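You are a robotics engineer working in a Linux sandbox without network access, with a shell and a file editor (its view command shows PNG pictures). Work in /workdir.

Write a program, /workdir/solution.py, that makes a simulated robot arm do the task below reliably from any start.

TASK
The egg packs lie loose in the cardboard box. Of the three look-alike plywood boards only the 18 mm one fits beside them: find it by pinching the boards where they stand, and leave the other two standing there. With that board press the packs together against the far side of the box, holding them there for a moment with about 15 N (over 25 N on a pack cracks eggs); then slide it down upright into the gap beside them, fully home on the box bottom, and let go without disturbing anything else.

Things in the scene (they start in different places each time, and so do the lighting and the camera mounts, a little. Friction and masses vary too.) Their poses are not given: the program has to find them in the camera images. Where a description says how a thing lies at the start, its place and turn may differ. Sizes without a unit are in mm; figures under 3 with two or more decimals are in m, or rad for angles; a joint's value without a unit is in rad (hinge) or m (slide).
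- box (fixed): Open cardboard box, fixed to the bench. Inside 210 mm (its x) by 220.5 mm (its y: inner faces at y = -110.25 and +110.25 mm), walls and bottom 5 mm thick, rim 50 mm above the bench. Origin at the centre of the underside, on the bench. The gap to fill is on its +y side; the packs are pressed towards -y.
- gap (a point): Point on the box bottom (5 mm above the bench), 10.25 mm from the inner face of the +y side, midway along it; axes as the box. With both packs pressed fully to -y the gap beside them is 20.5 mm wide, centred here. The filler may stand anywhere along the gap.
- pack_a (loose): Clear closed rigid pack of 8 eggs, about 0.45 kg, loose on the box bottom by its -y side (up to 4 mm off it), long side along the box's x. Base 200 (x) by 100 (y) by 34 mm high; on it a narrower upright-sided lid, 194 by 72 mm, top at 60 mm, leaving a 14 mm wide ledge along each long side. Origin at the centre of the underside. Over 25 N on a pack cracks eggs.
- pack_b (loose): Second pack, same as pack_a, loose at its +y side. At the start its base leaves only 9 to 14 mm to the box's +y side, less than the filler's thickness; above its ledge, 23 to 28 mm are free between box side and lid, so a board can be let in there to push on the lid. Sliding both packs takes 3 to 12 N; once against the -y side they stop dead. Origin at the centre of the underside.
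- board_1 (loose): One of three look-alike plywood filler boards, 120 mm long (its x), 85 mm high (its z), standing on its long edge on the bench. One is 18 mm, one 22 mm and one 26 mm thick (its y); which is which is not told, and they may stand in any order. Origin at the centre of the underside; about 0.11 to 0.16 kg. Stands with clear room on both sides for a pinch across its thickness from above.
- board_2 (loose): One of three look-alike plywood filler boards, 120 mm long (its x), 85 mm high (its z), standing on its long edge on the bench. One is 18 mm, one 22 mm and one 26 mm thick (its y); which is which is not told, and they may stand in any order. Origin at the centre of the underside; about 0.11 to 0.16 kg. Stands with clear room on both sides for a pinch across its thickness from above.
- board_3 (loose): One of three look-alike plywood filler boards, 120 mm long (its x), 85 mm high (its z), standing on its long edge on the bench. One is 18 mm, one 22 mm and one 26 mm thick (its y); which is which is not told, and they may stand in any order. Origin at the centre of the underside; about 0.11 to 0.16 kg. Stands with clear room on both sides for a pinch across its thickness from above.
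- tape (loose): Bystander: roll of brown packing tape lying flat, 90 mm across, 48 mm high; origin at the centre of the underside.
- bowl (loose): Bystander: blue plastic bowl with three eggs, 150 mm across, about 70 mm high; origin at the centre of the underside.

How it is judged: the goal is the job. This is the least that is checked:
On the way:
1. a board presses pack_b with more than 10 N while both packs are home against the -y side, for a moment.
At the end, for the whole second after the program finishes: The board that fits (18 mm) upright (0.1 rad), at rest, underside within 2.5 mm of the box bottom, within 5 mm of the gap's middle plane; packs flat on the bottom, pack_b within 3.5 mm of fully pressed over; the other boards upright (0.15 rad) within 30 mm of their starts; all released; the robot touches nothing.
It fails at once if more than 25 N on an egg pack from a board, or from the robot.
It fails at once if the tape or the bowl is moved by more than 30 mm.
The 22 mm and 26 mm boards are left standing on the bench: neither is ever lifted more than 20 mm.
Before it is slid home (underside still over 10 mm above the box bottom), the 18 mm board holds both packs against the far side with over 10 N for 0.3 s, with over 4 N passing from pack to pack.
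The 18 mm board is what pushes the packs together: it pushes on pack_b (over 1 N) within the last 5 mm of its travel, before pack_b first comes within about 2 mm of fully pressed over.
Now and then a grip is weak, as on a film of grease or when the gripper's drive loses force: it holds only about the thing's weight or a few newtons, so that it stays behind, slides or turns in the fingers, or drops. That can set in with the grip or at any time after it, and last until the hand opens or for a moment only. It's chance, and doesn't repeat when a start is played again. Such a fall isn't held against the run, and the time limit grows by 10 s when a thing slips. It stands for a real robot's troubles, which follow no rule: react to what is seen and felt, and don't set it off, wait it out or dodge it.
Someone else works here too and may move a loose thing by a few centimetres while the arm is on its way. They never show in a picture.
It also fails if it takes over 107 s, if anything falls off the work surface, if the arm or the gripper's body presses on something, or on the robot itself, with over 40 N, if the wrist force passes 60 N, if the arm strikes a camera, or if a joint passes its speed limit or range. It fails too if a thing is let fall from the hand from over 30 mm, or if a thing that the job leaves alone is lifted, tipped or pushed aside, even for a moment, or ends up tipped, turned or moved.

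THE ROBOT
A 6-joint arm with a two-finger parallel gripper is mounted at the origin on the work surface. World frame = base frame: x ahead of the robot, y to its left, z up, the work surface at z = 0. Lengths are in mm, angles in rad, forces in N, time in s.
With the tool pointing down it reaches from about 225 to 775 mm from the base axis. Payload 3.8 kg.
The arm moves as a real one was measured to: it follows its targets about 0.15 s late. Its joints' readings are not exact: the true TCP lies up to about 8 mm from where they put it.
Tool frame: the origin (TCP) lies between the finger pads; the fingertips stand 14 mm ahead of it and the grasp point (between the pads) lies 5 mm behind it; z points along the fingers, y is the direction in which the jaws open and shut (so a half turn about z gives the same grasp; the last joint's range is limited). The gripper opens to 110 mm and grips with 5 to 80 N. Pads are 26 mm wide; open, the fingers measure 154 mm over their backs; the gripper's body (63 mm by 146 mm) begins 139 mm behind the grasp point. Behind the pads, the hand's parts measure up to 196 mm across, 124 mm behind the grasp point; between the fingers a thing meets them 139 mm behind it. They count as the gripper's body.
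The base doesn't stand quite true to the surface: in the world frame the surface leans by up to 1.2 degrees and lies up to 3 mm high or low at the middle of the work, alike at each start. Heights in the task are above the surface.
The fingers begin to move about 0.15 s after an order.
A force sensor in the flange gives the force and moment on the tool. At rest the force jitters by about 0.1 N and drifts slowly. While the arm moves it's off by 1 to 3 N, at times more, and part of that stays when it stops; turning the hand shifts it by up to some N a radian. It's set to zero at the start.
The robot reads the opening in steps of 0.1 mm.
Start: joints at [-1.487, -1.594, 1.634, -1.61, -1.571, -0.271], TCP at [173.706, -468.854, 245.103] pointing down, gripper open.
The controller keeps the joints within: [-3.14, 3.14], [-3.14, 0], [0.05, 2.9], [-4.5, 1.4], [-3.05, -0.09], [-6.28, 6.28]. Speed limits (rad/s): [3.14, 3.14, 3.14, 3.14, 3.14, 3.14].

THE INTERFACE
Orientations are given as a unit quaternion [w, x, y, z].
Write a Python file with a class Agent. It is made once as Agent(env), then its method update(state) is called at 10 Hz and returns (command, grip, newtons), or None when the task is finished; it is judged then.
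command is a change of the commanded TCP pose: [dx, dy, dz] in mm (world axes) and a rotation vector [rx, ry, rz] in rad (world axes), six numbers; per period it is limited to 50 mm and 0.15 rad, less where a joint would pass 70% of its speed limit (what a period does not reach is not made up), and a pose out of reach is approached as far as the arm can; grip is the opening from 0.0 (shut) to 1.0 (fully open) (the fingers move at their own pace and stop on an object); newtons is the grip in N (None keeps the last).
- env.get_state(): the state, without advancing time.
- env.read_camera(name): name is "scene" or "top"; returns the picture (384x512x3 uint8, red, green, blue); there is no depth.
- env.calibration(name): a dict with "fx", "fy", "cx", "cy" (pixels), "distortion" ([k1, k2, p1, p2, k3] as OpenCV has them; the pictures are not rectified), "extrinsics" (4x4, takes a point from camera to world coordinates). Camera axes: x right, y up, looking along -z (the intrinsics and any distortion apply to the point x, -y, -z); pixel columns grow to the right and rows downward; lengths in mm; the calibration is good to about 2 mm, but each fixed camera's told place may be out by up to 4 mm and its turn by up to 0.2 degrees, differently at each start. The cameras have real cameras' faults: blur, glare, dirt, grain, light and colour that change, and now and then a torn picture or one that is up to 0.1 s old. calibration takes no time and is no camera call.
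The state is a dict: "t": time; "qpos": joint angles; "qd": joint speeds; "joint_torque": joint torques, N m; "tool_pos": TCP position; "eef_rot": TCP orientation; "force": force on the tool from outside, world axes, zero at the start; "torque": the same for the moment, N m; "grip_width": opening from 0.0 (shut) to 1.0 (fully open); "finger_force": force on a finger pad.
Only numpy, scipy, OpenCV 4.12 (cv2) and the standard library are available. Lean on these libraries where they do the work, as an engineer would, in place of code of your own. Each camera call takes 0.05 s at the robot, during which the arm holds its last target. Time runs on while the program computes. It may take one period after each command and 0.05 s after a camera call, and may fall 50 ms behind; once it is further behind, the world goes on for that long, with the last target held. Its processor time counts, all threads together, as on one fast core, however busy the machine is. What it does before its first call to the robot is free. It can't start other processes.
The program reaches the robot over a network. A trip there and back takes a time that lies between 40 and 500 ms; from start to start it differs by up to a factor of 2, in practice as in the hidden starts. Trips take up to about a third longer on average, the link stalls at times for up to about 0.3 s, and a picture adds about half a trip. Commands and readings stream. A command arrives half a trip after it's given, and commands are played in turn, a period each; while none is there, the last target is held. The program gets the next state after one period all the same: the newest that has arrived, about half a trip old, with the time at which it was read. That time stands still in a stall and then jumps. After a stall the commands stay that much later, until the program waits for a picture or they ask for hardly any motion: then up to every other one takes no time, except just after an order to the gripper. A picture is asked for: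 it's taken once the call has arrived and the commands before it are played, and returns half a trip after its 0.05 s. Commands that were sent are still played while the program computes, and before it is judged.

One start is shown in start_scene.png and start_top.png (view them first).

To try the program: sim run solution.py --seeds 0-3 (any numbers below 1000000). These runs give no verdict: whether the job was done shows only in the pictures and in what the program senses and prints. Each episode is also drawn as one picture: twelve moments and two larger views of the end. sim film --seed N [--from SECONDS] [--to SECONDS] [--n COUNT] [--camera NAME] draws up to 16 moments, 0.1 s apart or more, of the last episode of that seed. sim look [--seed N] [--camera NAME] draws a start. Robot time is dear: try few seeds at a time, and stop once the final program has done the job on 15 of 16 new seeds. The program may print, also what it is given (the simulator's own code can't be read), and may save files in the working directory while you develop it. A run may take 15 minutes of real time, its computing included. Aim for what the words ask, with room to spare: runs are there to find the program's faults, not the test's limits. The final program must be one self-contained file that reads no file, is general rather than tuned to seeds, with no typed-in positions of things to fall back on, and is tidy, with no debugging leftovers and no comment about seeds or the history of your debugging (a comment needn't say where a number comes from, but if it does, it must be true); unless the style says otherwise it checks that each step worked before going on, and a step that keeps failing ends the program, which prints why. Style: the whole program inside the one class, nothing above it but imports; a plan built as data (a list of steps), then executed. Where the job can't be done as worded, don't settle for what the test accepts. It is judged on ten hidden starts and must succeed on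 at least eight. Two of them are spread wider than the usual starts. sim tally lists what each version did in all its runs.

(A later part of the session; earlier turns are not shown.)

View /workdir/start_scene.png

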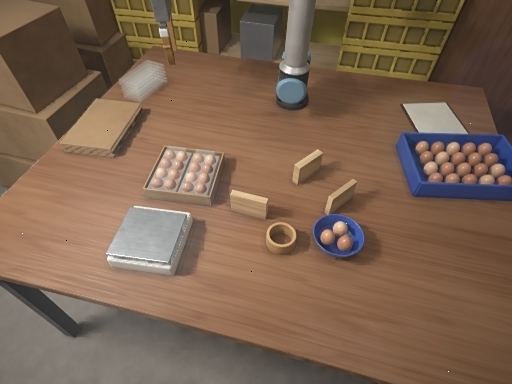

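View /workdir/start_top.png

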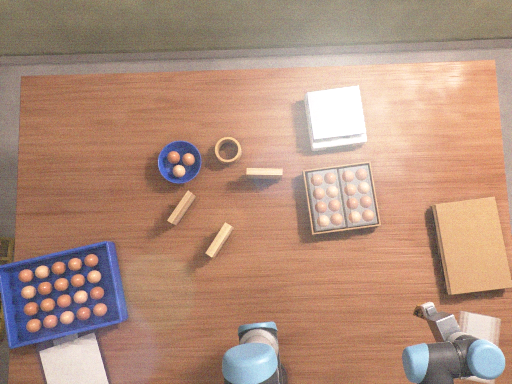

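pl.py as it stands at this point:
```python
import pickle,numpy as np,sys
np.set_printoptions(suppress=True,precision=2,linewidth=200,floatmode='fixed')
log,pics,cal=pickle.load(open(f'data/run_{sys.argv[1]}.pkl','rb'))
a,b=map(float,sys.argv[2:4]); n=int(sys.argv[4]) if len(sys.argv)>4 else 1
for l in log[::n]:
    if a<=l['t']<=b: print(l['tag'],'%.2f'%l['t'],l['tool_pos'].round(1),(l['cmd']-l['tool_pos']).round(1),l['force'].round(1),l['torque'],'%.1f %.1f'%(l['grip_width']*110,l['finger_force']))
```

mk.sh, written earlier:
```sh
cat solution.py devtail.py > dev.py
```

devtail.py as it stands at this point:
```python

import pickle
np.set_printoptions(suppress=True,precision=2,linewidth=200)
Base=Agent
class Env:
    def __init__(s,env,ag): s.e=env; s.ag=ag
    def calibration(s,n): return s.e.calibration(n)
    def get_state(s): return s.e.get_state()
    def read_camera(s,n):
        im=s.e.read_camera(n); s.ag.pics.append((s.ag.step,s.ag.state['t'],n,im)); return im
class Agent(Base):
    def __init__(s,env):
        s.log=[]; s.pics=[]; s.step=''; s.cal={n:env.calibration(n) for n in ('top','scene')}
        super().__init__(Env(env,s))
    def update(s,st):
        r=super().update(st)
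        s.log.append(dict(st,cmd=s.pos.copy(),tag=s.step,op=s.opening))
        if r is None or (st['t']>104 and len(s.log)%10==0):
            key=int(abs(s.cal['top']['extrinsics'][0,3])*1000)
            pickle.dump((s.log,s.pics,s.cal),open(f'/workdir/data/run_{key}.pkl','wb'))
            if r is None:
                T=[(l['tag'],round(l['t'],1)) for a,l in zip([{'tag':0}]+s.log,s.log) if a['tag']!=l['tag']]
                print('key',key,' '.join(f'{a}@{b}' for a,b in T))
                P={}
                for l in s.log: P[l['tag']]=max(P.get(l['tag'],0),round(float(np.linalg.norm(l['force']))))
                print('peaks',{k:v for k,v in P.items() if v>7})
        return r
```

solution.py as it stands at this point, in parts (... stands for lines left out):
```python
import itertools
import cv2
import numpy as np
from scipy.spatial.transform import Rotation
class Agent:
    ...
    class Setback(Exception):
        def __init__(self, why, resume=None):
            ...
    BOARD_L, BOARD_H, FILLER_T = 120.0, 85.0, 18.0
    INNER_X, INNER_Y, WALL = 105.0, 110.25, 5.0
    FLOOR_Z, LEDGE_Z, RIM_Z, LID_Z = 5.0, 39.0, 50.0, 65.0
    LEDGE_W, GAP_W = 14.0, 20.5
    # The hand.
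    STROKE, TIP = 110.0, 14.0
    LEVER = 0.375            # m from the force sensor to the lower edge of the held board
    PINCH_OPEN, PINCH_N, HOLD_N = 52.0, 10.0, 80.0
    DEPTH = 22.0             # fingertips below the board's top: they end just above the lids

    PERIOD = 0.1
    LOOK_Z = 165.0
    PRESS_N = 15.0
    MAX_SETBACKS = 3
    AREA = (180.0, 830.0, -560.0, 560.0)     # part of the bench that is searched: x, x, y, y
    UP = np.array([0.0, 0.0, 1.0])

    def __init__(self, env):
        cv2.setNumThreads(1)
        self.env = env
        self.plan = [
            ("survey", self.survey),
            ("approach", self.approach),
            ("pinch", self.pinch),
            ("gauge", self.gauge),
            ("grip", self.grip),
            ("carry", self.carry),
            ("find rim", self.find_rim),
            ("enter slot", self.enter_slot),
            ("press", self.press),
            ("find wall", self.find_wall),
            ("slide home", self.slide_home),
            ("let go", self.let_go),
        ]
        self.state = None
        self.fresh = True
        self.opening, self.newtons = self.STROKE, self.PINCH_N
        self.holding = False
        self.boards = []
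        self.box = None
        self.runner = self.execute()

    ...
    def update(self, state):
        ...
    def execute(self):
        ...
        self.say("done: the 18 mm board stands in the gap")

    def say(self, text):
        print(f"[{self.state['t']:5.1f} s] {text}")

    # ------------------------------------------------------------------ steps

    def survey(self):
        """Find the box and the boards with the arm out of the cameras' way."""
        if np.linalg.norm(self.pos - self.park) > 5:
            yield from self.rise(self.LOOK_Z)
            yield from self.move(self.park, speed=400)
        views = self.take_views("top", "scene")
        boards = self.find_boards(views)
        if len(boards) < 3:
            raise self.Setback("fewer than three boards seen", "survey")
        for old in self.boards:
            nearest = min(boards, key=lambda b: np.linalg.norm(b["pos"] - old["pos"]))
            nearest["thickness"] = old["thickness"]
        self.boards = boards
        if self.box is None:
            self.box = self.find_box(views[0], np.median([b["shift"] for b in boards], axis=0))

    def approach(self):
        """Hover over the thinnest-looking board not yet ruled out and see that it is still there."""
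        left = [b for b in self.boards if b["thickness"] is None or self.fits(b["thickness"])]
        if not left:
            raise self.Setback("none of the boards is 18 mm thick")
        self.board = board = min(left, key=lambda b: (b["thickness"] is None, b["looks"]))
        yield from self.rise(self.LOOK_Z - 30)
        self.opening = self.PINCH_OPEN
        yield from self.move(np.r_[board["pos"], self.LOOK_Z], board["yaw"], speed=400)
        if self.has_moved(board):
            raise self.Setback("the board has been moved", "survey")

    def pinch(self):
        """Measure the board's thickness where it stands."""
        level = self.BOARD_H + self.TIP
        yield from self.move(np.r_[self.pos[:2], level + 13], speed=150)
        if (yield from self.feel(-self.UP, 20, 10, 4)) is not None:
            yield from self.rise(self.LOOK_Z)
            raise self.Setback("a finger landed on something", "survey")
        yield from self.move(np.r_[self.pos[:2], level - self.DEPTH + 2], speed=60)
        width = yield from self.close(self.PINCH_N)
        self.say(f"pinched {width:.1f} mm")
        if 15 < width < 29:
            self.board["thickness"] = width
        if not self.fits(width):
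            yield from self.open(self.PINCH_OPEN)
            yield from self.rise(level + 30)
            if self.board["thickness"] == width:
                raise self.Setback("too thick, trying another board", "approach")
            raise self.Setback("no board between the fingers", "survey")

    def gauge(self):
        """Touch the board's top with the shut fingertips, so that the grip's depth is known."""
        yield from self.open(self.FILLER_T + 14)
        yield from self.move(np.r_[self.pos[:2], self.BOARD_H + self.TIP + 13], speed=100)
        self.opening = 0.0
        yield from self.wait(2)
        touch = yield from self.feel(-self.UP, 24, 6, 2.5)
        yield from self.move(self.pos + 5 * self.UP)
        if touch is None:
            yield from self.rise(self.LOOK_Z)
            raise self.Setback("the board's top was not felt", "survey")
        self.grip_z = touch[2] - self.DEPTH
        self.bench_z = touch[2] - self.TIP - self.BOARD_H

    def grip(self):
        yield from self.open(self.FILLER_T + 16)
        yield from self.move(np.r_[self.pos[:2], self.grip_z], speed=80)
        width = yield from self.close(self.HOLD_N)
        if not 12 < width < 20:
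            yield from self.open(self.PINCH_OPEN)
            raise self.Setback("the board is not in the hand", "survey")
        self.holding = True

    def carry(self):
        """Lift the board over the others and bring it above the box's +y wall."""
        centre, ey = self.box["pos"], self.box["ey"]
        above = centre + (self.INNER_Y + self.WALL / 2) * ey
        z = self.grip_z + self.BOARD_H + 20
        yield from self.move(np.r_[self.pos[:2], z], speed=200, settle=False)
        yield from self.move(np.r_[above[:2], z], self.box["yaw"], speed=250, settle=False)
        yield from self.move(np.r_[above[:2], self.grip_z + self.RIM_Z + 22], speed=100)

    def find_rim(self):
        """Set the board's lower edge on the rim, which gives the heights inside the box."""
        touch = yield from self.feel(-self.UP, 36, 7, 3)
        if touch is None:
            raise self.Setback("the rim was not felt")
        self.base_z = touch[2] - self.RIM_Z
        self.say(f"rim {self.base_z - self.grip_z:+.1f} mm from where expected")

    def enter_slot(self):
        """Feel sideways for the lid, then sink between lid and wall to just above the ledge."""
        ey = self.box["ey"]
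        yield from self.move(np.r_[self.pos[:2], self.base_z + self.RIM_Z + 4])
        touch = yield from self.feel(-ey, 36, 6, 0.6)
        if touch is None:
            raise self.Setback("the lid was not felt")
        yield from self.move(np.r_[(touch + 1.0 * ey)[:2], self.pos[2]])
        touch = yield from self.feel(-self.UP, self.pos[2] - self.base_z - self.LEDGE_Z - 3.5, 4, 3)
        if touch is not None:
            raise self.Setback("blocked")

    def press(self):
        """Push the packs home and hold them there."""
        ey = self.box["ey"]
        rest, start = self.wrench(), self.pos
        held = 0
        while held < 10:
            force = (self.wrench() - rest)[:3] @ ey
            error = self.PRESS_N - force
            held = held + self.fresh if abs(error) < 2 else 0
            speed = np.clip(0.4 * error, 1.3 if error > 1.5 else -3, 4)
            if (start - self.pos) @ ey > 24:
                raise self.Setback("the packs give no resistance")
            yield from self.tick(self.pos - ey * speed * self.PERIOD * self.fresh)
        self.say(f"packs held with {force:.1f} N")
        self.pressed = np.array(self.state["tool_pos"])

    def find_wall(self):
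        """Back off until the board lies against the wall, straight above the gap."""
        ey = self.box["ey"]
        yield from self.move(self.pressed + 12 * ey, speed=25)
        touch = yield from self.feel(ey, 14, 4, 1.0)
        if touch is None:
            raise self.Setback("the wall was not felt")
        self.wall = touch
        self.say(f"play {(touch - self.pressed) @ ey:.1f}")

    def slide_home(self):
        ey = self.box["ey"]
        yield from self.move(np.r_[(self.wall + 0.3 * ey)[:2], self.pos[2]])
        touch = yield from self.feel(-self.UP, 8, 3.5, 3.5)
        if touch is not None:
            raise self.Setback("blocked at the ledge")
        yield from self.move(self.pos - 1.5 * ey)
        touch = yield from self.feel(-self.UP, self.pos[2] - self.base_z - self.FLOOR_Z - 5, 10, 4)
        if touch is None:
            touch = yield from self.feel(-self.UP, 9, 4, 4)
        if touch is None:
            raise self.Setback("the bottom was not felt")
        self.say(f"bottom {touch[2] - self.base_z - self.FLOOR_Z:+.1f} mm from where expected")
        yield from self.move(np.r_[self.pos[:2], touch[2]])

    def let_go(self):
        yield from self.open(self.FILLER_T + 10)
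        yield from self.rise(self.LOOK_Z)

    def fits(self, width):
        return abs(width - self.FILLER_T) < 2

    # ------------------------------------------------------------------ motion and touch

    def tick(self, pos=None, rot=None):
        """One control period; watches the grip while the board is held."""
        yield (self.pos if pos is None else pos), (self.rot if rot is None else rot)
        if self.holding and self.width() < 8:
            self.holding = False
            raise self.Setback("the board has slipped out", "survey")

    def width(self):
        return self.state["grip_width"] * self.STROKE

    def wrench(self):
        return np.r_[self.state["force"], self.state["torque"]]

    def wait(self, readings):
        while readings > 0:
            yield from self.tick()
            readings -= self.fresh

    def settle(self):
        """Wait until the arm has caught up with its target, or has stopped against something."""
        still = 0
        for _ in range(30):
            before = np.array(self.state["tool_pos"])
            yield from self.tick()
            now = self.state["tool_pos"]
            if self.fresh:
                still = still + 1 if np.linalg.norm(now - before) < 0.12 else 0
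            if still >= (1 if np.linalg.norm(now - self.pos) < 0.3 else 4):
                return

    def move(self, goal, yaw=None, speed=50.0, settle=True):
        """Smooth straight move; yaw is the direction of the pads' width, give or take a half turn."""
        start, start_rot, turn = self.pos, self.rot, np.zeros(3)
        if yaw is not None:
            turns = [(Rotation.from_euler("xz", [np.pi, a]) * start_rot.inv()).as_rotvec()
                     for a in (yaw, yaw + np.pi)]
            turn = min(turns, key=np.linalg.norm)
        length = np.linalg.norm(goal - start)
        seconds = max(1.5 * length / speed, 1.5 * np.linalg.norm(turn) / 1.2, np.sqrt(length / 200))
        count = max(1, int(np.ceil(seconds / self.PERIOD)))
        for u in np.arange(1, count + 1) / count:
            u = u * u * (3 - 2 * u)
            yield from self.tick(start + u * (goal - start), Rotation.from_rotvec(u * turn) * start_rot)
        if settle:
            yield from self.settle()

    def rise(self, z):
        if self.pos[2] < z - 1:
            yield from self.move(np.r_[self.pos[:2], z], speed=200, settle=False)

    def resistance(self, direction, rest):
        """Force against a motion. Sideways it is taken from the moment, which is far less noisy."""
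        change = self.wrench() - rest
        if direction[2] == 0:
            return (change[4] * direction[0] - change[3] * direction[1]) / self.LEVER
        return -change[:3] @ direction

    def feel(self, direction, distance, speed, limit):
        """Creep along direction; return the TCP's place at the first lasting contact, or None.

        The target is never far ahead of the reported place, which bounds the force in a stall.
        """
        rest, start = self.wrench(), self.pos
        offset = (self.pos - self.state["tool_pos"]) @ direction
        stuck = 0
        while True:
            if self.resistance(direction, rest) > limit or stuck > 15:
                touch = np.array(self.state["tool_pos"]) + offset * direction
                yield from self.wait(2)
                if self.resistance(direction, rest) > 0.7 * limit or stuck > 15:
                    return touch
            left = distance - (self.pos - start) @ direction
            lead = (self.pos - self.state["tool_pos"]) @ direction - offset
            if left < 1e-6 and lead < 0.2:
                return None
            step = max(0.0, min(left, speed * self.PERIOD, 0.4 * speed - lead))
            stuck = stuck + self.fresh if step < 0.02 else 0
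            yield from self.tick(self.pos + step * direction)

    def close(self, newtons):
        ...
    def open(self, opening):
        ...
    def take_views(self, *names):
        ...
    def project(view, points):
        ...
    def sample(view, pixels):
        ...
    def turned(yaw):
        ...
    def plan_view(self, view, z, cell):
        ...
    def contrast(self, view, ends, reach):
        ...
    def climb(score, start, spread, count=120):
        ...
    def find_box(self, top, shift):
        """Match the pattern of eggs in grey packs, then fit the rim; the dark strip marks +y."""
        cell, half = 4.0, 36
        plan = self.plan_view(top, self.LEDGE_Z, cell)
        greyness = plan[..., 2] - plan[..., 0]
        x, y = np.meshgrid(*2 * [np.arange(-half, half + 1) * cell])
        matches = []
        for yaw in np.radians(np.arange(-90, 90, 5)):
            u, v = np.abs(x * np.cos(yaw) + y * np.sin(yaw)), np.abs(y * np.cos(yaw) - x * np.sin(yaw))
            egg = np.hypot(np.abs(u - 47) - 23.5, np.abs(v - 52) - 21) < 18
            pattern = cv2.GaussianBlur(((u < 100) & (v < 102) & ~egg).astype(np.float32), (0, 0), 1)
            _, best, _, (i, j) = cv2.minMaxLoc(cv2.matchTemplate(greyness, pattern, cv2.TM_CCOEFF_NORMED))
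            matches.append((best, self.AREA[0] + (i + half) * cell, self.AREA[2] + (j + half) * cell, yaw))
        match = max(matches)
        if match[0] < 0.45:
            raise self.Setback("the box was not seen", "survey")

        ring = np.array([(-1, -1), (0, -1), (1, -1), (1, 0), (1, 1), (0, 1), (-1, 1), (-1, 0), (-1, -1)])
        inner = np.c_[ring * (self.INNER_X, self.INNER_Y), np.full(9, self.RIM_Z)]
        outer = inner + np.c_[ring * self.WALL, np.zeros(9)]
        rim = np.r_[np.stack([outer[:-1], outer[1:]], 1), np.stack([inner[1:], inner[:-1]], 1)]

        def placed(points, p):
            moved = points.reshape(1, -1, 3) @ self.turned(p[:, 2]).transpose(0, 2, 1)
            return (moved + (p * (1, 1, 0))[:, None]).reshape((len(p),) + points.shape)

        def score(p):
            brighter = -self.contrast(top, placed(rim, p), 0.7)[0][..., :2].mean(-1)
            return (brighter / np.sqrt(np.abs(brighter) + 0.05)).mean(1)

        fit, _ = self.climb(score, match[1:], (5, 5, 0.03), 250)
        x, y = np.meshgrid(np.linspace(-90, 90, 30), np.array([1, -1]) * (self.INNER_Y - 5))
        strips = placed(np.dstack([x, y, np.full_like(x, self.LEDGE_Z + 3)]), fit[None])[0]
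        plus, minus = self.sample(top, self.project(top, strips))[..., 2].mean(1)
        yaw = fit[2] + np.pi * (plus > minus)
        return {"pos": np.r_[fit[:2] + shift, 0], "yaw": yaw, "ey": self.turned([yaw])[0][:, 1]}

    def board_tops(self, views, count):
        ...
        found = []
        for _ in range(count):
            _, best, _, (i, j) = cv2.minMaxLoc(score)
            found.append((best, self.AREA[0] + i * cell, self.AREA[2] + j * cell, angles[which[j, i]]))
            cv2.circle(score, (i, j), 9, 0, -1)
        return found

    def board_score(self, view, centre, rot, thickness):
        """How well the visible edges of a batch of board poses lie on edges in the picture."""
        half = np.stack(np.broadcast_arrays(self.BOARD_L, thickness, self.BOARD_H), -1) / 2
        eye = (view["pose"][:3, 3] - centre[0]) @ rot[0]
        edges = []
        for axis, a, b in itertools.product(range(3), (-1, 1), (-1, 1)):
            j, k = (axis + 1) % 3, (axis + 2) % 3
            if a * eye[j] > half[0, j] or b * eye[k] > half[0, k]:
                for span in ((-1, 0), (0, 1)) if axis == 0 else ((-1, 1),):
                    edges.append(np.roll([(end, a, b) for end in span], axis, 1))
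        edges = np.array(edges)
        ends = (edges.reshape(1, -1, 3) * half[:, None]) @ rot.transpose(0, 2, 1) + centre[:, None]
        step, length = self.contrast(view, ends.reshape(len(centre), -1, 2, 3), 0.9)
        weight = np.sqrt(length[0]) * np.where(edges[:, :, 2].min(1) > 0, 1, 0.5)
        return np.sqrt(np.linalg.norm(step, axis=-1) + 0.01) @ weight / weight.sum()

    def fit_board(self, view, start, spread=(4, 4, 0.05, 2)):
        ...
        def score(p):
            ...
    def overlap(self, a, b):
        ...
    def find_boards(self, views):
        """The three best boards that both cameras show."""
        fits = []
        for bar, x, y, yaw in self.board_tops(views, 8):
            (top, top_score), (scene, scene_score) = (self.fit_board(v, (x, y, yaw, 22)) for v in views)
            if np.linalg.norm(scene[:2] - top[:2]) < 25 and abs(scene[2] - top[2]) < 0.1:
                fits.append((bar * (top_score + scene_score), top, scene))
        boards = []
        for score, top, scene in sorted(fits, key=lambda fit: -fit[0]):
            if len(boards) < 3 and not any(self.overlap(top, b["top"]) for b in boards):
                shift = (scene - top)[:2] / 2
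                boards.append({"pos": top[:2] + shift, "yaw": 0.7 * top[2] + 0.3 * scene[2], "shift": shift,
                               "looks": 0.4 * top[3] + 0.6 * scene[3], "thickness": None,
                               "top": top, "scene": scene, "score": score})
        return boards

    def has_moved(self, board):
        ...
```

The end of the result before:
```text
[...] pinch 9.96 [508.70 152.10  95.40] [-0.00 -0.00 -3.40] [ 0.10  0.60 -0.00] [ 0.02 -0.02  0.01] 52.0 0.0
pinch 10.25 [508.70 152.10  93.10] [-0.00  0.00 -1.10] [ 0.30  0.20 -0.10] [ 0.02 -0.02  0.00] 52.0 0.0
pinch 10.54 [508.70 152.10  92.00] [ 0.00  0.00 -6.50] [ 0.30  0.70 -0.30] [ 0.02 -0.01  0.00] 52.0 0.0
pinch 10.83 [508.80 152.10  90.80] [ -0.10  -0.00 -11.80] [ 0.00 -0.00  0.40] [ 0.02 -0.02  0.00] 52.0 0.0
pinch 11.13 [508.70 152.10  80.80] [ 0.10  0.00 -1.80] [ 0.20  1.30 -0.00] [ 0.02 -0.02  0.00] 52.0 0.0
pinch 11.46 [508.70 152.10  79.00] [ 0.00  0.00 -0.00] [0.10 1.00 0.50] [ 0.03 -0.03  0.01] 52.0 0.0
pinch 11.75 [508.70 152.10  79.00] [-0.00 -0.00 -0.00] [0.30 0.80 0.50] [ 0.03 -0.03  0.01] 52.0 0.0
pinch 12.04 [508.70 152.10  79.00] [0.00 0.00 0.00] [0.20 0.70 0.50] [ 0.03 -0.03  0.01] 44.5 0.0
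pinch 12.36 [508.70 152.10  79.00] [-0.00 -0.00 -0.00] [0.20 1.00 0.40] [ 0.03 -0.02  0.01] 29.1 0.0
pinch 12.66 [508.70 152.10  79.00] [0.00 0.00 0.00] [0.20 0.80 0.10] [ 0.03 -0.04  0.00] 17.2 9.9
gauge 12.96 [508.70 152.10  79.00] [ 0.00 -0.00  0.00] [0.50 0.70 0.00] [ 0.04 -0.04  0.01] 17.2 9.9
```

```bash
cd /workdir; python pl.py 390079 17.4 19.2; for k in 404986 399772 413042; do python pl.py $k 19.5 60 40; done; cat > v5.py <<'E'
import pickle,numpy as np,cv2,sys
T=[]
for k in sys.argv[1:]:
    log,pics,cal=pickle.load(open(f'data/run_{k}.pkl','rb'))
    S=[p[3] for p in pics if p[2]=='scene'][1::3][:3]
    S+=[S[0]*0]*(3-len(S))
    T.append(cv2.resize(np.hstack([s[120:260,200:400] for s in S]),None,fx=3,fy=3,interpolation=cv2.INTER_CUBIC))
cv2.imwrite('v0.png',np.vstack(T)[...,::-1])
E
python v5.py 399772 413042
```

View /workdir/v0.png

```text
grip 17.46 [497.60   8.10  80.60] [-0.00  0.00 -0.00] [2.20 9.30 0.80] [ 0.11 -0.03 -0.16] 23.3 0.0
grip 17.52 [497.60   8.10  80.60] [-0.00  0.00 -0.00] [2.30 9.00 0.60] [ 0.01 -0.03 -0.16] 20.3 0.1
grip 17.62 [497.60   8.10  80.50] [ 0.10 -0.00  0.10] [ 1.90  9.50 -0.60] [ 0.11 -0.00 -0.16] 15.6 53.3
grip 17.75 [497.60   8.10  80.50] [ 0.10 -0.00  0.10] [ 2.40  9.10 -0.50] [ 0.07 -0.02 -0.16] 15.4 80.0
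grip 17.85 [497.60   8.10  80.50] [ 0.10 -0.00  0.10] [ 2.30  9.40 -0.60] [ 0.08 -0.03 -0.16] 15.4 80.0
grip 17.96 [497.60   8.10  80.50] [ 0.10 -0.00  0.10] [ 2.10  8.80 -0.40] [-0.03  0.01 -0.16] 14.3 80.9
grip 18.06 [497.60   8.00  80.60] [0.00 0.00 0.00] [2.20 9.00 0.40] [-0.05  0.00 -0.16] 17.3 7.4
grip 18.15 [497.60   8.00  80.60] [0.00 0.00 0.00] [2.00 9.00 0.10] [-0.06  0.00 -0.16] 17.3 6.7
grip 18.23 [497.60   8.00  80.60] [ 0.00  0.00 -0.00] [2.00 9.00 0.30] [-0.06  0.00 -0.16] 17.3 6.7
grip 18.36 [497.60   8.00  80.60] [0.00 0.00 0.00] [2.00 9.10 0.20] [-0.07 -0.00 -0.16] 17.3 6.7
grip 18.45 [497.60   8.00  80.60] [0.00 0.00 0.00] [1.80 9.10 0.30] [-0.06  0.00 -0.16] 17.3 6.7
grip 18.56 [497.60   8.00  80.60] [0.00 0.00 0.00] [1.90 8.80 0.10] [-0.07 -0.00 -0.16] 17.3 6.7
grip 18.66 [497.60   8.00  80.60] [0.00 0.00 0.00] [2.10 9.00 0.30] [-0.05 -0.01 -0.16] 13.8 80.0
grip 18.76 [497.60   8.10  80.60] [0.00 0.00 0.00] [2.10 8.80 0.20] [-0.05 -0.01 -0.16] 13.8 80.0
carry 18.86 [497.60   8.10  80.60] [0.00 0.00 4.50] [2.00 8.80 0.30] [-0.05 -0.01 -0.16] 13.8 80.0
carry 18.96 [497.60   8.00  80.60] [ 0.00  0.00 16.40] [2.30 8.90 0.20] [-0.05 -0.01 -0.16] 13.8 80.0
carry 19.03 [497.60   8.00  80.60] [ 0.00  0.00 33.20] [2.10 8.70 0.20] [-0.05 -0.05 -0.16] 13.8 80.0
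carry 19.15 [497.40   8.10  82.20] [ 0.20 -0.00 50.80] [ 2.10  8.40 -2.50] [ 0.06 -0.04 -0.15] 13.8 80.0
find rim 22.39 [ 550.10 -101.70  152.40] [ 0.00 -0.00 -2.50] [  5.80 -17.70  -1.10] [-0.59 -0.23 -0.13] 15.4 80.0
enter slot 26.38 [ 550.40 -101.80  130.80] [-0.20  0.10  4.30] [ -4.30 -14.90  23.50] [ 0.62  3.10 -0.13] 15.4 80.0
enter slot 30.38 [ 547.30 -116.20  135.00] [-0.30 -1.80  0.10] [  6.50 -17.50  -1.90] [-0.59 -0.24 -0.13] 15.4 80.0
enter slot 34.39 [ 546.40 -120.40  128.40] [ 0.10 -0.00 -1.50] [  5.90 -18.40  -1.30] [-0.62 -0.24 -0.13] 15.4 80.0
press 38.39 [ 544.60 -129.40  123.60] [-0.30 -2.00  0.10] [  6.90 -15.10  -0.30] [ 0.64 -0.41 -0.15] 15.4 80.0
find wall 42.39 [ 546.20 -121.70  123.50] [0.20 0.80 0.10] [  6.10 -18.40  -1.70] [-0.62 -0.23 -0.13] 15.4 80.0
slide home 46.39 [ 547.50 -115.40  119.20] [ 0.10  0.30 -1.30] [  5.10 -20.10  -0.60] [-1.38 -0.07 -0.20] 15.4 80.0
slide home 50.38 [ 547.20 -116.60   97.60] [ 0.10 -0.00 -3.90] [  6.60 -18.00  -1.30] [-0.59 -0.24 -0.13] 15.4 80.0
carry 23.04 [535.20 -16.80 184.80] [  0.70  -4.50 -29.30] [-0.70  1.60 -1.40] [-0.17 -0.05  0.02] 15.4 80.0
find rim 27.06 [535.80 -21.30 136.20] [ 0.10 -0.00 -2.70] [-0.40  2.00 -0.90] [ 0.01 -0.03  0.01] 15.4 80.0
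enter slot 31.06 [534.50 -29.30 134.50] [-0.20 -1.70  0.10] [ 0.10  2.30 -1.10] [ 0.01 -0.02  0.01] 15.4 80.0
enter slot 35.05 [532.20 -42.80 134.50] [ 0.10 -0.00 -0.30] [-0.40  2.10 -1.40] [ 0.00 -0.03  0.01] 15.4 80.0
press 39.05 [532.20 -42.80 123.00] [-0.10 -0.80  0.10] [ 0.10  2.70 -0.70] [ 0.00 -0.03  0.02] 15.4 80.0
press 43.02 [530.30 -55.00 123.10] [-0.50 -2.60 -0.10] [ 2.60 17.00  3.30] [ 5.58 -1.05 -0.20] 15.4 80.0
find wall 47.05 [533.00 -38.20 123.00] [0.30 1.50 0.10] [ 0.40  2.00 -0.90] [ 0.00 -0.02  0.01] 15.4 80.0
slide home 51.05 [533.30 -36.80 115.30] [-0.20 -1.10 -0.10] [-0.30  0.50  0.20] [-0.89  0.11 -0.06] 15.4 80.0
slide home 55.05 [533.00 -37.90  90.60] [ 0.10 -0.00 -0.40] [-0.50  2.40 -0.90] [ 0.01 -0.03  0.02] 15.4 80.0
carry 22.20 [586.40 -84.40 156.70] [ 0.10 -0.00 -4.30] [-0.50 -3.50 -2.10] [-0.03 -0.02 -0.03] 15.4 80.0
enter slot 26.18 [586.70 -84.60 131.10] [-0.20  0.20  4.50] [-9.80 -1.90 22.00] [0.67 3.12 0.00] 15.4 80.0
enter slot 30.21 [ 587.10 -102.30  135.50] [ 0.10 -2.30  0.10] [-0.40 -3.70 -1.20] [-0.03 -0.02 -0.03] 15.4 80.0
enter slot 34.20 [ 587.10 -104.80  126.60] [ 0.10 -0.00 -1.40] [-0.10 -3.60 -1.50] [-0.03 -0.02 -0.03] 15.4 80.0
press 38.17 [ 587.80 -114.30  124.00] [-0.20 -2.80  0.10] [0.80 7.70 1.30] [ 4.25 -0.39 -0.39] 15.4 80.0
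find wall 42.20 [587.20 -98.80 123.90] [0.00 1.60 0.10] [-0.70 -4.30 -1.80] [-0.04 -0.01 -0.04] 15.4 80.0
slide home 46.21 [587.10 -96.70 117.10] [ 0.00  0.30 -1.10] [-0.70 -5.40 -1.10] [-0.66 -0.05 -0.12] 15.4 80.0
slide home 50.21 [587.10 -97.90  92.30] [ 0.10 -0.00 -0.70] [-0.70 -3.80 -1.50] [-0.03 -0.01 -0.03] 15.4 80.0
```

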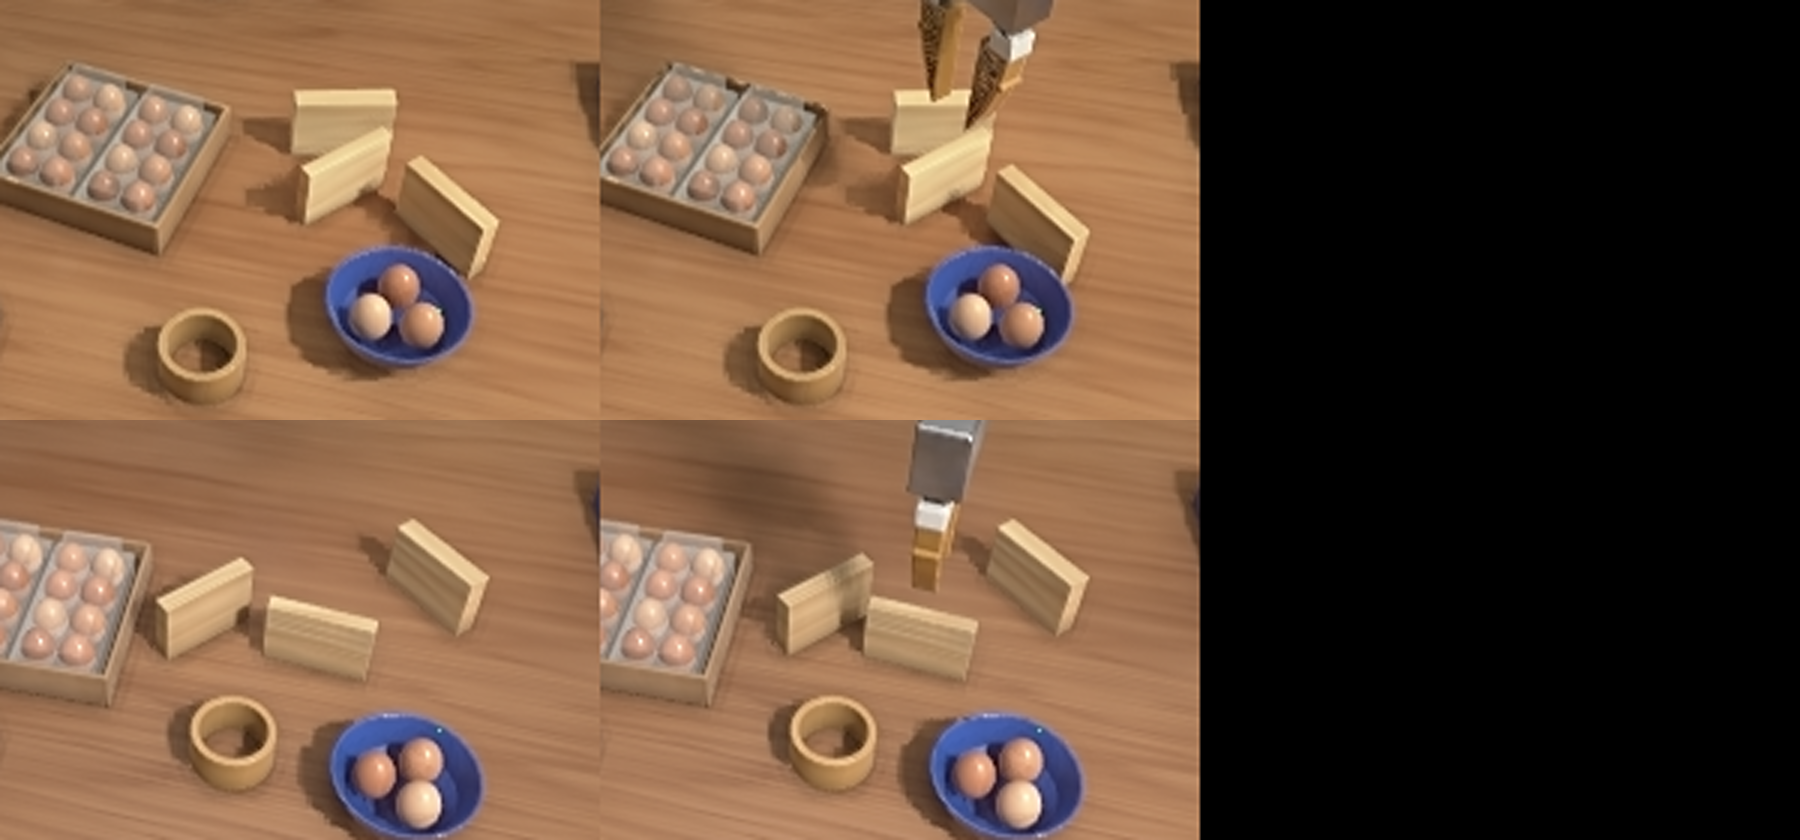

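```bash
cd /workdir; cat > ed1.py <<'E'
s=open('solution.py').read()
a=s.index("    def survey(self):"); b=s.index("    def fits(self")
new='''    def survey(self):
        """Find the box and the boards with the arm out of the cameras' way."""
        views = yield from self.overview()
        boards = self.find_boards(views)
        if len(boards) < 3:
            raise self.Setback("fewer than three boards seen", "survey")
        for old in self.boards:
            new = min(boards, key=lambda b: np.linalg.norm(b["pos"] - old["pos"]))
            new["thickness"] = old["thickness"]
            new["trusted"] = old["doubted"] and np.linalg.norm(new["pos"] - old["pos"]) < 3
        self.boards = boards
        if self.box is None:
            self.box = self.find_box(views[0], np.median([b["shift"] for b in boards], axis=0))

    def approach(self):
        """Hover over the thinnest-looking board not yet ruled out and see that it is still there."""
        left = [b for b in self.boards if b["thickness"] is None or self.fits(b["thickness"])]
        if not left:
            raise self.Setback("none of the boards is 18 mm thick")
        self.board = board = min(left, key=lambda b: (b["thickness"] is None, b["looks"]))
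        yield from self.rise(self.CLEAR_Z)
        self.opening = self.PINCH_OPEN
        yield from self.move(np.r_[board["pos"], self.CLEAR_Z], board["yaw"], speed=400, settle=False)
        yield from self.move_z(self.BOARD_H + self.TIP + 14, speed=150)
        if not board["trusted"] and self.has_moved(board):
            board["doubted"] = True
            raise self.Setback("the board is not where it was", "survey")

    def pinch(self):
        """Measure the board's thickness where it stands."""
        if (yield from self.feel(-self.UP, 20, 9, 3)) is not None:
            raise self.Setback("a finger landed on something", "survey")
        yield from self.move_z(self.BOARD_H + self.TIP - self.DEPTH + 2)
        width = yield from self.close(self.PINCH_N)
        self.say(f"pinched {width:.1f} mm")
        if not 15 < width < 29:
            yield from self.open(self.PINCH_OPEN)
            raise self.Setback("no board between the fingers", "survey")
        self.board["thickness"] = width
        if not self.fits(width):
            yield from self.open(self.PINCH_OPEN)
            raise self.Setback("too thick, trying another board", "approach")

    def gauge(self):
        """Touch the board's top with the shut fingertips, so that the grip's depth is known."""
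        yield from self.open(self.FILLER_T + 14)
        yield from self.move_z(self.BOARD_H + self.TIP + 13, speed=100)
        self.opening = 0.0
        touch = yield from self.feel(-self.UP, 24, 6, 2.5)
        yield from self.move_z(self.pos[2] + 5)
        if touch is None:
            raise self.Setback("the board's top was not felt", "survey")
        self.grip_z = touch[2] - self.DEPTH

    def grip(self):
        """Take the board by its top edge."""
        yield from self.open(self.FILLER_T + 16)
        yield from self.move_z(self.grip_z, speed=80)
        yield from self.take_hold("grip")

    def carry(self):
        """Lift the board over the others and bring it above the box's +y wall."""
        above = self.box["pos"] + self.aim * self.box["ey"]
        z = self.grip_z + self.BOARD_H + 20
        if np.linalg.norm((above - self.pos)[:2]) > 40:
            yield from self.move_z(z, speed=200, settle=False)
            yield from self.move(np.r_[above[:2], z], self.box["yaw"], speed=250, settle=False)
        else:
            yield from self.rise(self.grip_z + self.LID_Z + 15)
        yield from self.move(np.r_[above[:2], self.grip_z + self.RIM_Z + 24], self.box["yaw"], speed=100)

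    def find_rim(self):
        """Set the board's lower edge on the rim, which gives the heights inside the box.

        base_z is the TCP's height at which the board's lower edge would be level with the bench.
        """
        touch = yield from self.feel(-self.UP, 29, 6.5, 2)
        if touch is None:
            touch = yield from self.feel(-self.UP, 11, 3.5, 2)
        if touch is None:
            self.aim -= 10
            raise self.Setback("the rim was not felt", "carry")
        early = touch[2] - self.grip_z - self.RIM_Z
        self.base_z = touch[2] - (self.LEDGE_Z if early < -6 else self.RIM_Z)
        gave_way = touch[2] - self.state["tool_pos"][2] > 1.0 and self.felt < 8
        self.loose = self.loose or gave_way or early > 5
        self.say(f"rim {early:+.1f} felt {self.felt:.1f} loose {self.loose}")
        self.dbg = self.pos

    def enter_slot(self):
        """Feel sideways for the lid, then sink between lid and wall to just above the ledge."""
        ey = self.box["ey"]
        yield from self.move_z(self.base_z + self.RIM_Z + 4)
        touch = yield from self.feel(-ey, 36, 8, 0.6)
        if touch is None:
            self.aim += 10
            raise self.Setback("the lid was not felt", "carry")
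        yield from self.move(np.r_[(touch + ey)[:2], self.pos[2]])
        drop = self.pos[2] - self.base_z - self.LEDGE_Z - self.HOVER
        if (yield from self.feel(-self.UP, drop, 4.5, 2.5)) is not None:
            if self.pos[2] - self.base_z > self.RIM_Z - 3 and not self.loose:
                self.loose = True
                raise self.Setback("stopped at the height of the rim", "enter slot")
            self.loose = True

    def reseat(self):
        """If the grip has been weak or the board has shifted, stand it on the ledge and grip anew."""
        if not self.loose:
            return
        self.say("the grip is doubtful: gripping anew on the ledge")
        if self.holding:
            yield from self.feel(-self.UP, self.pos[2] - self.base_z - self.LEDGE_Z + 1, 3.5, 2)
        yield from self.open(self.FILLER_T + 12)
        if abs(self.base_z - self.grip_z) > 4:
            self.base_z = self.grip_z
        z = self.base_z + self.LEDGE_Z
        yield from self.rise(z)
        if (yield from self.feel(-self.UP, max(self.pos[2] - z, 0), 4.5, 3)) is not None:
            raise self.Setback("the fingers do not pass the board", "inspect")
        yield from self.take_hold("reseat")
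        yield from self.move_z(z + self.HOVER)

    def press(self):
        """Push the packs home and hold them there for a second."""
        ey = self.box["ey"]
        rest, start = self.wrench(), self.pos
        held, force = 0, 0.0
        for _ in range(200):
            if self.loose or (start - self.pos) @ ey > 24:
                break
            force = self.resistance(-ey, rest)
            error = self.PRESS_N - force
            held = held + self.fresh if abs(error) < 2 else 0
            if held >= 10:
                self.say(f"packs held with {force:.1f} N")
                self.pressed = np.array(self.state["tool_pos"])
                return
            speed = np.clip(0.4 * error, 1.3 if error > 1.5 else -3, 4)
            yield from self.tick(self.pos - ey * speed * self.PERIOD * self.fresh)
        yield from self.move(self.pos + min(5, (start - self.pos) @ ey) * ey, speed=20)
        self.loose = True
        raise self.Setback(f"the board gives way at {force:.1f} N", "reseat")

    def find_wall(self):
        """Back off until the board lies against the wall, straight above the gap."""
        ey = self.box["ey"]
        yield from self.move(self.pressed + 13 * ey, speed=25)
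        touch = yield from self.feel(ey, 14, 4, 1.0)
        if touch is None:
            raise self.Setback("the wall was not felt", "enter slot")
        play = (touch - self.pressed) @ ey
        self.say(f"play {play:.1f} yerr {(self.dbg - touch) @ ey - (self.aim - 101.25):.1f}")
        if play < self.LEDGE_W + 1.5:
            raise self.Setback("the gap is still too narrow", "press")
        self.packs_home = True
        yield from self.move(np.r_[(touch + self.lean * ey)[:2], self.pos[2]])

    def slide_home(self):
        """Slide down along the wall into the gap, and on to the bottom."""
        if (yield from self.feel(-self.UP, self.HOVER + 4, 3.5, 3.5)) is not None:
            yield from self.move_z(self.pos[2] + self.HOVER + 1)
            self.lean += 0.8
            self.loose = True
            raise self.Setback("the board stops on the ledge", "enter slot")
        yield from self.move(self.pos - (1.2 + self.lean) * self.box["ey"])
        floor = self.base_z + self.FLOOR_Z
        touch = yield from self.feel(-self.UP, self.pos[2] - floor - 3, 9, 4)
        if touch is None:
            touch = yield from self.feel(-self.UP, 6, 4, 4)
        if touch is not None:
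            self.say(f"bottom {touch[2] - floor:+.1f} felt {self.felt:.1f}")
            self.home = abs(touch[2] - floor) < 1.5 and not self.loose
            yield from self.move(np.r_[self.pos[:2], touch[2]])

    def let_go(self):
        yield from self.open(self.FILLER_T + 10)
        yield from self.move_z(self.CLEAR_Z + 20, speed=200)

    def inspect(self):
        """Unless the board was felt to be home, look where it is and go on from there."""
        if self.home:
            return
        views = yield from self.overview()
        place = self.find_in_slot(views)
        if place is None:
            raise self.Setback("the board is not in the box", "survey")
        if place[2] < self.FLOOR_Z + 8 and self.packs_home:
            return
        self.opening = self.PINCH_OPEN
        top = self.grip_z + self.DEPTH + place[2]
        yield from self.move(np.r_[place[:2], top + 40], self.box["yaw"], speed=400, settle=False)
        yield from self.move_z(top + 8)
        if (yield from self.feel(-self.UP, 8 + self.DEPTH, 5, 2.5)) is not None:
            raise self.Setback("the fingers do not pass the board", "inspect")
        yield from self.take_hold("inspect")
        self.base_z = self.grip_z
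        raise self.Setback("the board was not home and has been taken again", "enter slot")

    def overview(self):
        """Clear the cameras' view and take pictures with both."""
        if np.linalg.norm(self.pos - self.park) > 5:
            yield from self.rise(max(self.CLEAR_Z, min(self.pos[2] + 40, self.park[2])))
            yield from self.move(self.park, speed=450)
        return self.take_views("top", "scene")

    def take_hold(self, retry):
        """Grip the board firmly; a weak grip sends the plan back to the step named retry."""
        width = yield from self.close(self.HOLD_N)
        if not 11 < width < 20:
            yield from self.open(self.PINCH_OPEN)
            raise self.Setback("the board is not in the hand", "inspect")
        if self.state["finger_force"] < 0.6 * self.HOLD_N:
            yield from self.open(self.FILLER_T + 12)
            raise self.Setback("the grip is weak", retry)
        self.holding, self.loose = True, False

'''
s=s[:a]+new+s[b:]
def rep(a,b):
    global s
    assert s.count(a)==1,a
    s=s.replace(a,b)
rep('''            ("press", self.press),''','''            ("reseat", self.reseat),
            ("press", self.press),''')
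rep('''            ("let go", self.let_go),''','''            ("let go", self.let_go),
            ("inspect", self.inspect),''')
rep("    LOOK_Z = 165.0\n","    CLEAR_Z = 135.0          # TCP height at which the empty hand clears the boards\n    HOVER = 3.5              # the board's lower edge above the ledge while it presses\n")
rep('''        self.holding = False
        self.boards = []''','''        self.holding = self.loose = self.packs_home = self.home = False
        self.aim = self.INNER_Y          # box y at which the board is first let down
        self.lean = 0.3                  # how far the board is set against the wall that guides it
        self.boards = []''')
rep('''            raise self.Setback("the board has slipped out", "survey")
''','''            raise self.Setback("the board has slipped out", "inspect")
        if self.holding and self.state["finger_force"] < 0.6 * self.HOLD_N:
            self.loose = True
''')
rep('''    def rise(self, z):
        if self.pos[2] < z - 1:
            yield from self.move(np.r_[self.pos[:2], z], speed=200, settle=False)
''','''    def move_z(self, z, **how):
        yield from self.move(np.r_[self.pos[:2], z], **how)

    def rise(self, z):
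        if self.pos[2] < z - 0.5:
            yield from self.move_z(z, speed=200, settle=False)
''')
rep('''                if self.resistance(direction, rest) > 0.7 * limit or stuck > 15:''','''                self.felt = self.resistance(direction, rest)
                if self.felt > 0.8 * limit or stuck > 15:''')
rep('''"top": top, "scene": scene, "score": score})''','''"top": top, "scene": scene, "score": score, "doubted": False, "trusted": False})''')
s+='''
    def find_in_slot(self, views):
        """The underside's centre of a board standing between the lid and the +y wall, or None."""
        rot = self.turned([self.box["yaw"]])
        shift = np.r_[self.box["shift"], 0]

        def score(p):
            centre = self.box["pos"] + p @ rot[0].T + self.UP * self.BOARD_H / 2
            return sum(self.board_score(view, centre + sign * shift, rot.repeat(len(p), 0),
                                        np.full(len(p), self.FILLER_T), top_only=True)
                       for view, sign in zip(views, (-1, 1))) / 2

        fits = []
        for z in (self.FLOOR_Z, (self.FLOOR_Z + self.LEDGE_Z) / 2, self.LEDGE_Z):
            grid = np.array(list(itertools.product(np.arange(-48, 49, 4.0), np.arange(83, 105, 2.0), (z - 4, z, z + 4))))
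            fits.append(self.climb(score, grid[score(grid).argmax()], (3, 1.5, 3)))
        self.say(f"slot {fits}")
        place, best = max(fits, key=lambda fit: fit[1])
        return self.box["pos"] + rot[0] @ place if best > 0.55 else None
'''
rep("def board_score(self, view, centre, rot, thickness):","def board_score(self, view, centre, rot, thickness, top_only=False):")
rep("> 0, 1, 0.5)","> 0, 1, 0 if top_only else 0.5)")
rep('''"yaw": yaw, "ey": self.turned([yaw])[0][:, 1]}''','''"yaw": yaw, "ey": self.turned([yaw])[0][:, 1], "shift": shift}''')
open('solution.py','w').write(s)
d=open('devtail.py').read()
d=d.replace('''    def update(s,st):''','''    def let_go(s):
        yield from super().let_go()
        if s.home and EXTRA:
            s.find_in_slot((yield from s.overview()))
    def update(s,st):''').replace("Base=Agent","Base=Agent; EXTRA=True")
d=d.replace("                P={}\n                for l in s.log: P[l['tag']]=max(P.get(l['tag'],0),round(float(np.linalg.norm(l['force']))))\n                print('peaks',{k:v for k,v in P.items() if v>7})","""                P={}; F=np.array([l['force'] for l in s.log])
                for l in s.log: P[l['tag']]=max(P.get(l['tag'],0),round(float(l['force'][2])))
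                print('Fz',{k:v for k,v in P.items() if v>5})
                H=[(l['grip_width']*110,l['finger_force']) for l in s.log if l['hold']]
                if H: print('hold',np.min(H,0),np.max(H,0))""").replace("op=s.opening","op=s.opening,hold=s.holding")
open('devtail.py','w').write(d)
E
python ed1.py; sh mk.sh; sim run dev.py --seeds 4-11
```

```text
seed 4: ran (62.23 s, 0.52 s of it while the program computed)
  peaks (forces smoothed over 0.04 s; joint_speed as a share of its limit): {'wrist_N': 30.35, 'joint_speed': 0.42}
  printed:
    [  5.5 s] look 0.63 0.66 [ 1.27 -0.49  0.01 -0.98]
    [ 11.7 s] pinched 17.2 mm
    [ 27.6 s] rim +0.8 felt 21.1 loose False
    [ 40.8 s] packs held with 15.9 N
    [ 44.4 s] play 18.4 yerr 0.1
    [ 53.7 s] bottom -0.0 felt 16.5
    [ 58.9 s] slot [(array([ -1.91, 101.98,   3.19]), 0.9576433604630745), (array([ -1.46, 102.64,   4.94]), 0.9489470551408234), (array([ -7.41, 102.59,  41.8 ]), 0.7292425760086255)]
    [ 58.9 s] done: the 18 mm board stands in the gap
    key 390749 approach@0.0 pinch@5.5 gauge@11.7 grip@16.8 carry@19.6 find rim@22.7 enter slot@27.6 press@35.9 find wall@40.8 slide home@44.5 let go@53.9 inspect@58.9
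    Fz {'gauge': 20, 'find rim': 14, 'enter slot': 29, 'slide home': 21, 'let go': 24}
    hold [15.36 79.99] [15.36 80.  ]
seed 5: ran (66.83 s, 0.49 s of it while the program computed)
  peaks (forces smoothed over 0.04 s; joint_speed as a share of its limit): {'wrist_N': 30.2, 'joint_speed': 0.44}
  printed:
    [  6.3 s] look 0.63 0.66 [ 0.31  0.02  0.   -0.49]
    [ 13.1 s] pinched 17.2 mm
    [ 30.1 s] rim +1.4 felt 19.2 loose False
    [ 44.1 s] packs held with 16.4 N
    [ 47.9 s] play 18.6 yerr 2.6
    [ 57.9 s] bottom +0.0 felt 17.5
    [ 63.2 s] slot [(array([ -2.79, 100.77,   5.56]), 0.7100810421639101), (array([ -2.79, 101.1 ,   6.24]), 0.709594701221779), (array([ -6.01, 102.83,  45.27]), 0.5587384030023442)]
    [ 63.2 s] done: the 18 mm board stands in the gap
    key 398946 approach@0.0 pinch@6.3 gauge@13.1 grip@18.5 carry@21.2 find rim@25.1 enter slot@30.1 press@38.9 find wall@44.1 slide home@48.1 let go@58.4 inspect@63.2
    Fz {'gauge': 16, 'find rim': 11, 'enter slot': 28, 'slide home': 21}
    hold [15.36 80.  ] [15.36 80.03]
seed 6: ran (64.3 s, 0.45 s of it while the program computed)
  peaks (forces smoothed over 0.04 s; joint_speed as a share of its limit): {'wrist_N': 38.58, 'joint_speed': 0.58}
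  printed:
    [  5.9 s] look 0.46 0.48 [-0.1  -0.14  0.01 -0.47]
    [ 12.6 s] pinched 17.2 mm
    [ 29.3 s] rim +0.9 felt 28.5 loose False
    [ 42.4 s] packs held with 16.2 N
    [ 45.9 s] play 18.1 yerr 0.1
    [ 55.9 s] bottom +0.1 felt 22.0
    [ 60.9 s] slot [(array([  2.6 , 101.08,   5.2 ]), 0.7725734896355141), (array([  2.77, 101.26,   5.4 ]), 0.7724029124366982), (array([ 35.45, 100.21,  42.02]), 0.5842783952394043)]
    [ 60.9 s] done: the 18 mm board stands in the gap
    key 427002 approach@0.0 pinch@5.9 gauge@12.6 grip@18.0 carry@20.7 find rim@24.4 enter slot@29.3 press@38.0 find wall@42.4 slide home@46.5 let go@56.0 inspect@60.9
    Fz {'gauge': 19, 'find rim': 18, 'enter slot': 35, 'slide home': 25, 'let go': 26}
    hold [15.36 80.  ] [15.36 80.03]
seed 7: ran (61.19 s, 0.39 s of it while the program computed)
  peaks (forces smoothed over 0.04 s; joint_speed as a share of its limit): {'wrist_N': 37.35, 'joint_speed': 0.42}
  printed:
    [  5.7 s] look 0.78 0.81 [-2.43  0.06  0.   -0.14]
    [ 11.9 s] pinched 17.2 mm
    [ 27.6 s] rim +0.8 felt 24.3 loose False
    [ 40.1 s] packs held with 15.9 N
    [ 43.9 s] play 18.4 yerr 1.7
    [ 52.9 s] bottom -0.1 felt 21.5
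    [ 58.1 s] slot [(array([  0.62, 100.91,   6.26]), 0.8548996285054062), (array([  0.71, 100.93,   6.27]), 0.854877312404039), (array([ -1.43, 100.17,  32.41]), 0.6399096808561857)]
    [ 58.1 s] done: the 18 mm board stands in the gap
    key 387287 approach@0.0 pinch@5.7 gauge@11.9 grip@16.9 carry@19.6 find rim@23.3 enter slot@27.6 press@35.6 find wall@40.1 slide home@44.1 let go@53.0 inspect@58.1
    Fz {'gauge': 22, 'find rim': 17, 'enter slot': 34, 'slide home': 25, 'let go': 26}
    hold [15.36 80.  ] [15.36 80.02]
seed 8: ran (59.11 s, 0.48 s of it while the program computed)
  peaks (forces smoothed over 0.04 s; joint_speed as a share of its limit): {'wrist_N': 32.89, 'joint_speed': 0.46}; upsets: ['board_1 was moved 16 mm at 4.3 s']
  printed:
    [  6.1 s] look 0.76 0.79 [-0.22 -0.01 -0.    0.19]
    [ 11.8 s] pinched 17.2 mm
    [ 27.5 s] rim -0.1 felt 25.3 loose False
    [ 39.3 s] packs held with 15.9 N
    [ 42.8 s] play 18.3 yerr -0.2
    [ 51.0 s] bottom -0.0 felt 17.6
    [ 56.1 s] slot [(array([  2.47, 102.13,   5.54]), 0.9235050891842516), (array([ 12.37, 102.77,  14.69]), 0.8148081098134559), (array([ 31.91, 103.96,  32.42]), 0.8065817665301687)]
    [ 56.1 s] done: the 18 mm board stands in the gap
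    key 421005 approach@0.0 pinch@6.1 gauge@11.8 grip@16.6 carry@19.2 find rim@23.0 enter slot@27.5 press@34.9 find wall@39.3 slide home@43.0 let go@51.2 inspect@56.1
    Fz {'gauge': 12, 'find rim': 16, 'enter slot': 31, 'slide home': 20, 'let go': 21}
    hold [15.36 80.  ] [15.36 80.02]
seed 9: ran (58.93 s, 0.53 s of it while the program computed)
  peaks (forces smoothed over 0.04 s; joint_speed as a share of its limit): {'wrist_N': 23.02, 'joint_speed': 0.47}; upsets: ['board_1 was moved 22 mm at 4.2 s']
  printed:
    [  5.5 s] look 0.57 0.59 [-0.02 -0.85  0.02 -0.76]
    [ 11.2 s] pinched 17.2 mm
    [ 26.5 s] rim +1.1 felt 20.7 loose False
    [ 38.7 s] packs held with 15.4 N
    [ 42.0 s] play 18.4 yerr 4.9
    [ 50.7 s] bottom +0.0 felt 15.4
    [ 56.0 s] slot [(array([ -2.44, 101.13,   5.21]), 0.6677901664970476), (array([ -2.32, 101.32,   5.51]), 0.6671495619635304), (array([ 30.39, 107.  ,  34.64]), 0.5987649989296067)]
    [ 56.0 s] done: the 18 mm board stands in the gap
    key 398161 approach@0.0 pinch@5.5 gauge@11.2 grip@15.8 carry@18.4 find rim@22.0 enter slot@26.5 press@34.1 find wall@38.7 slide home@42.3 let go@51.2 inspect@56.0
    Fz {'gauge': 14, 'find rim': 13, 'enter slot': 21, 'slide home': 19}
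    hold [15.36 80.  ] [15.36 80.02]
seed 10: ran (59.66 s, 0.47 s of it while the program computed)
  peaks (forces smoothed over 0.04 s; joint_speed as a share of its limit): {'wrist_N': 28.94, 'joint_speed': 0.5}
  printed:
    [  5.4 s] look 0.68 0.71 [ 0.23  0.09  0.01 -0.03]
    [ 11.1 s] pinched 17.2 mm
    [ 27.1 s] rim +1.2 felt 19.6 loose False
    [ 40.3 s] packs held with 15.5 N
    [ 43.6 s] play 18.3 yerr 5.0
    [ 52.1 s] bottom -0.0 felt 16.8
    [ 56.7 s] slot [(array([  2.35, 101.56,   4.48]), 0.7389131254146389), (array([  2.81, 102.03,   5.47]), 0.7351783211555853), (array([  0.7 , 102.96,  36.18]), 0.5783874209087905)]
    [ 56.7 s] done: the 18 mm board stands in the gap
    key 425750 approach@0.0 pinch@5.4 gauge@11.1 grip@16.1 carry@18.9 find rim@22.6 enter slot@27.1 press@35.2 find wall@40.3 slide home@43.9 let go@52.3 inspect@56.7
    Fz {'gauge': 14, 'find rim': 11, 'enter slot': 26, 'slide home': 19, 'let go': 13}
    hold [15.36 80.  ] [15.36 80.02]
seed 11: ran (64.65 s, 0.51 s of it while the program computed)
  peaks (forces smoothed over 0.04 s; joint_speed as a share of its limit): {'wrist_N': 38.92, 'joint_speed': 0.51}
  printed:
    [  6.0 s] look 0.59 0.61 [ 0.43  0.89 -0.   -0.79]
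    [ 12.5 s] pinched 17.2 mm
    [ 29.6 s] rim +1.1 felt 24.2 loose False
    [ 42.7 s] packs held with 16.5 N
    [ 46.4 s] play 18.0 yerr 0.7
    [ 56.5 s] bottom +0.0 felt 23.9
    [ 61.1 s] slot [(array([ -4.46, 102.97,   6.49]), 0.601819896345616), (array([46.09, 88.35, 15.21]), 0.4554657517368723), (array([44.41, 90.98, 30.13]), 0.42576362106741095)]
    [ 61.1 s] done: the 18 mm board stands in the gap
    key 397147 approach@0.0 pinch@6.0 gauge@12.5 grip@17.9 carry@20.7 find rim@24.8 enter slot@29.6 press@38.0 find wall@42.7 slide home@47.0 let go@56.7 inspect@61.1
    Fz {'gauge': 16, 'find rim': 13, 'enter slot': 35, 'press': 6, 'find wall': 6, 'slide home': 31, 'let go': 33}
    hold [15.36 79.96] [15.49 79.98]
seed 4 drawn, picture: /workdir/pics/film_34_4.png
seed 5 drawn, picture: /workdir/pics/film_34_5.png
seed 6 drawn, picture: /workdir/pics/film_34_6.png
seed 7 drawn, picture: /workdir/pics/film_34_7.png
seed 8 drawn, picture: /workdir/pics/film_34_8.png
seed 9 drawn, picture: /workdir/pics/film_34_9.png
seed 10 drawn, picture: /workdir/pics/film_34_10.png
seed 11 drawn, picture: /workdir/pics/film_34_11.png
8 run
```

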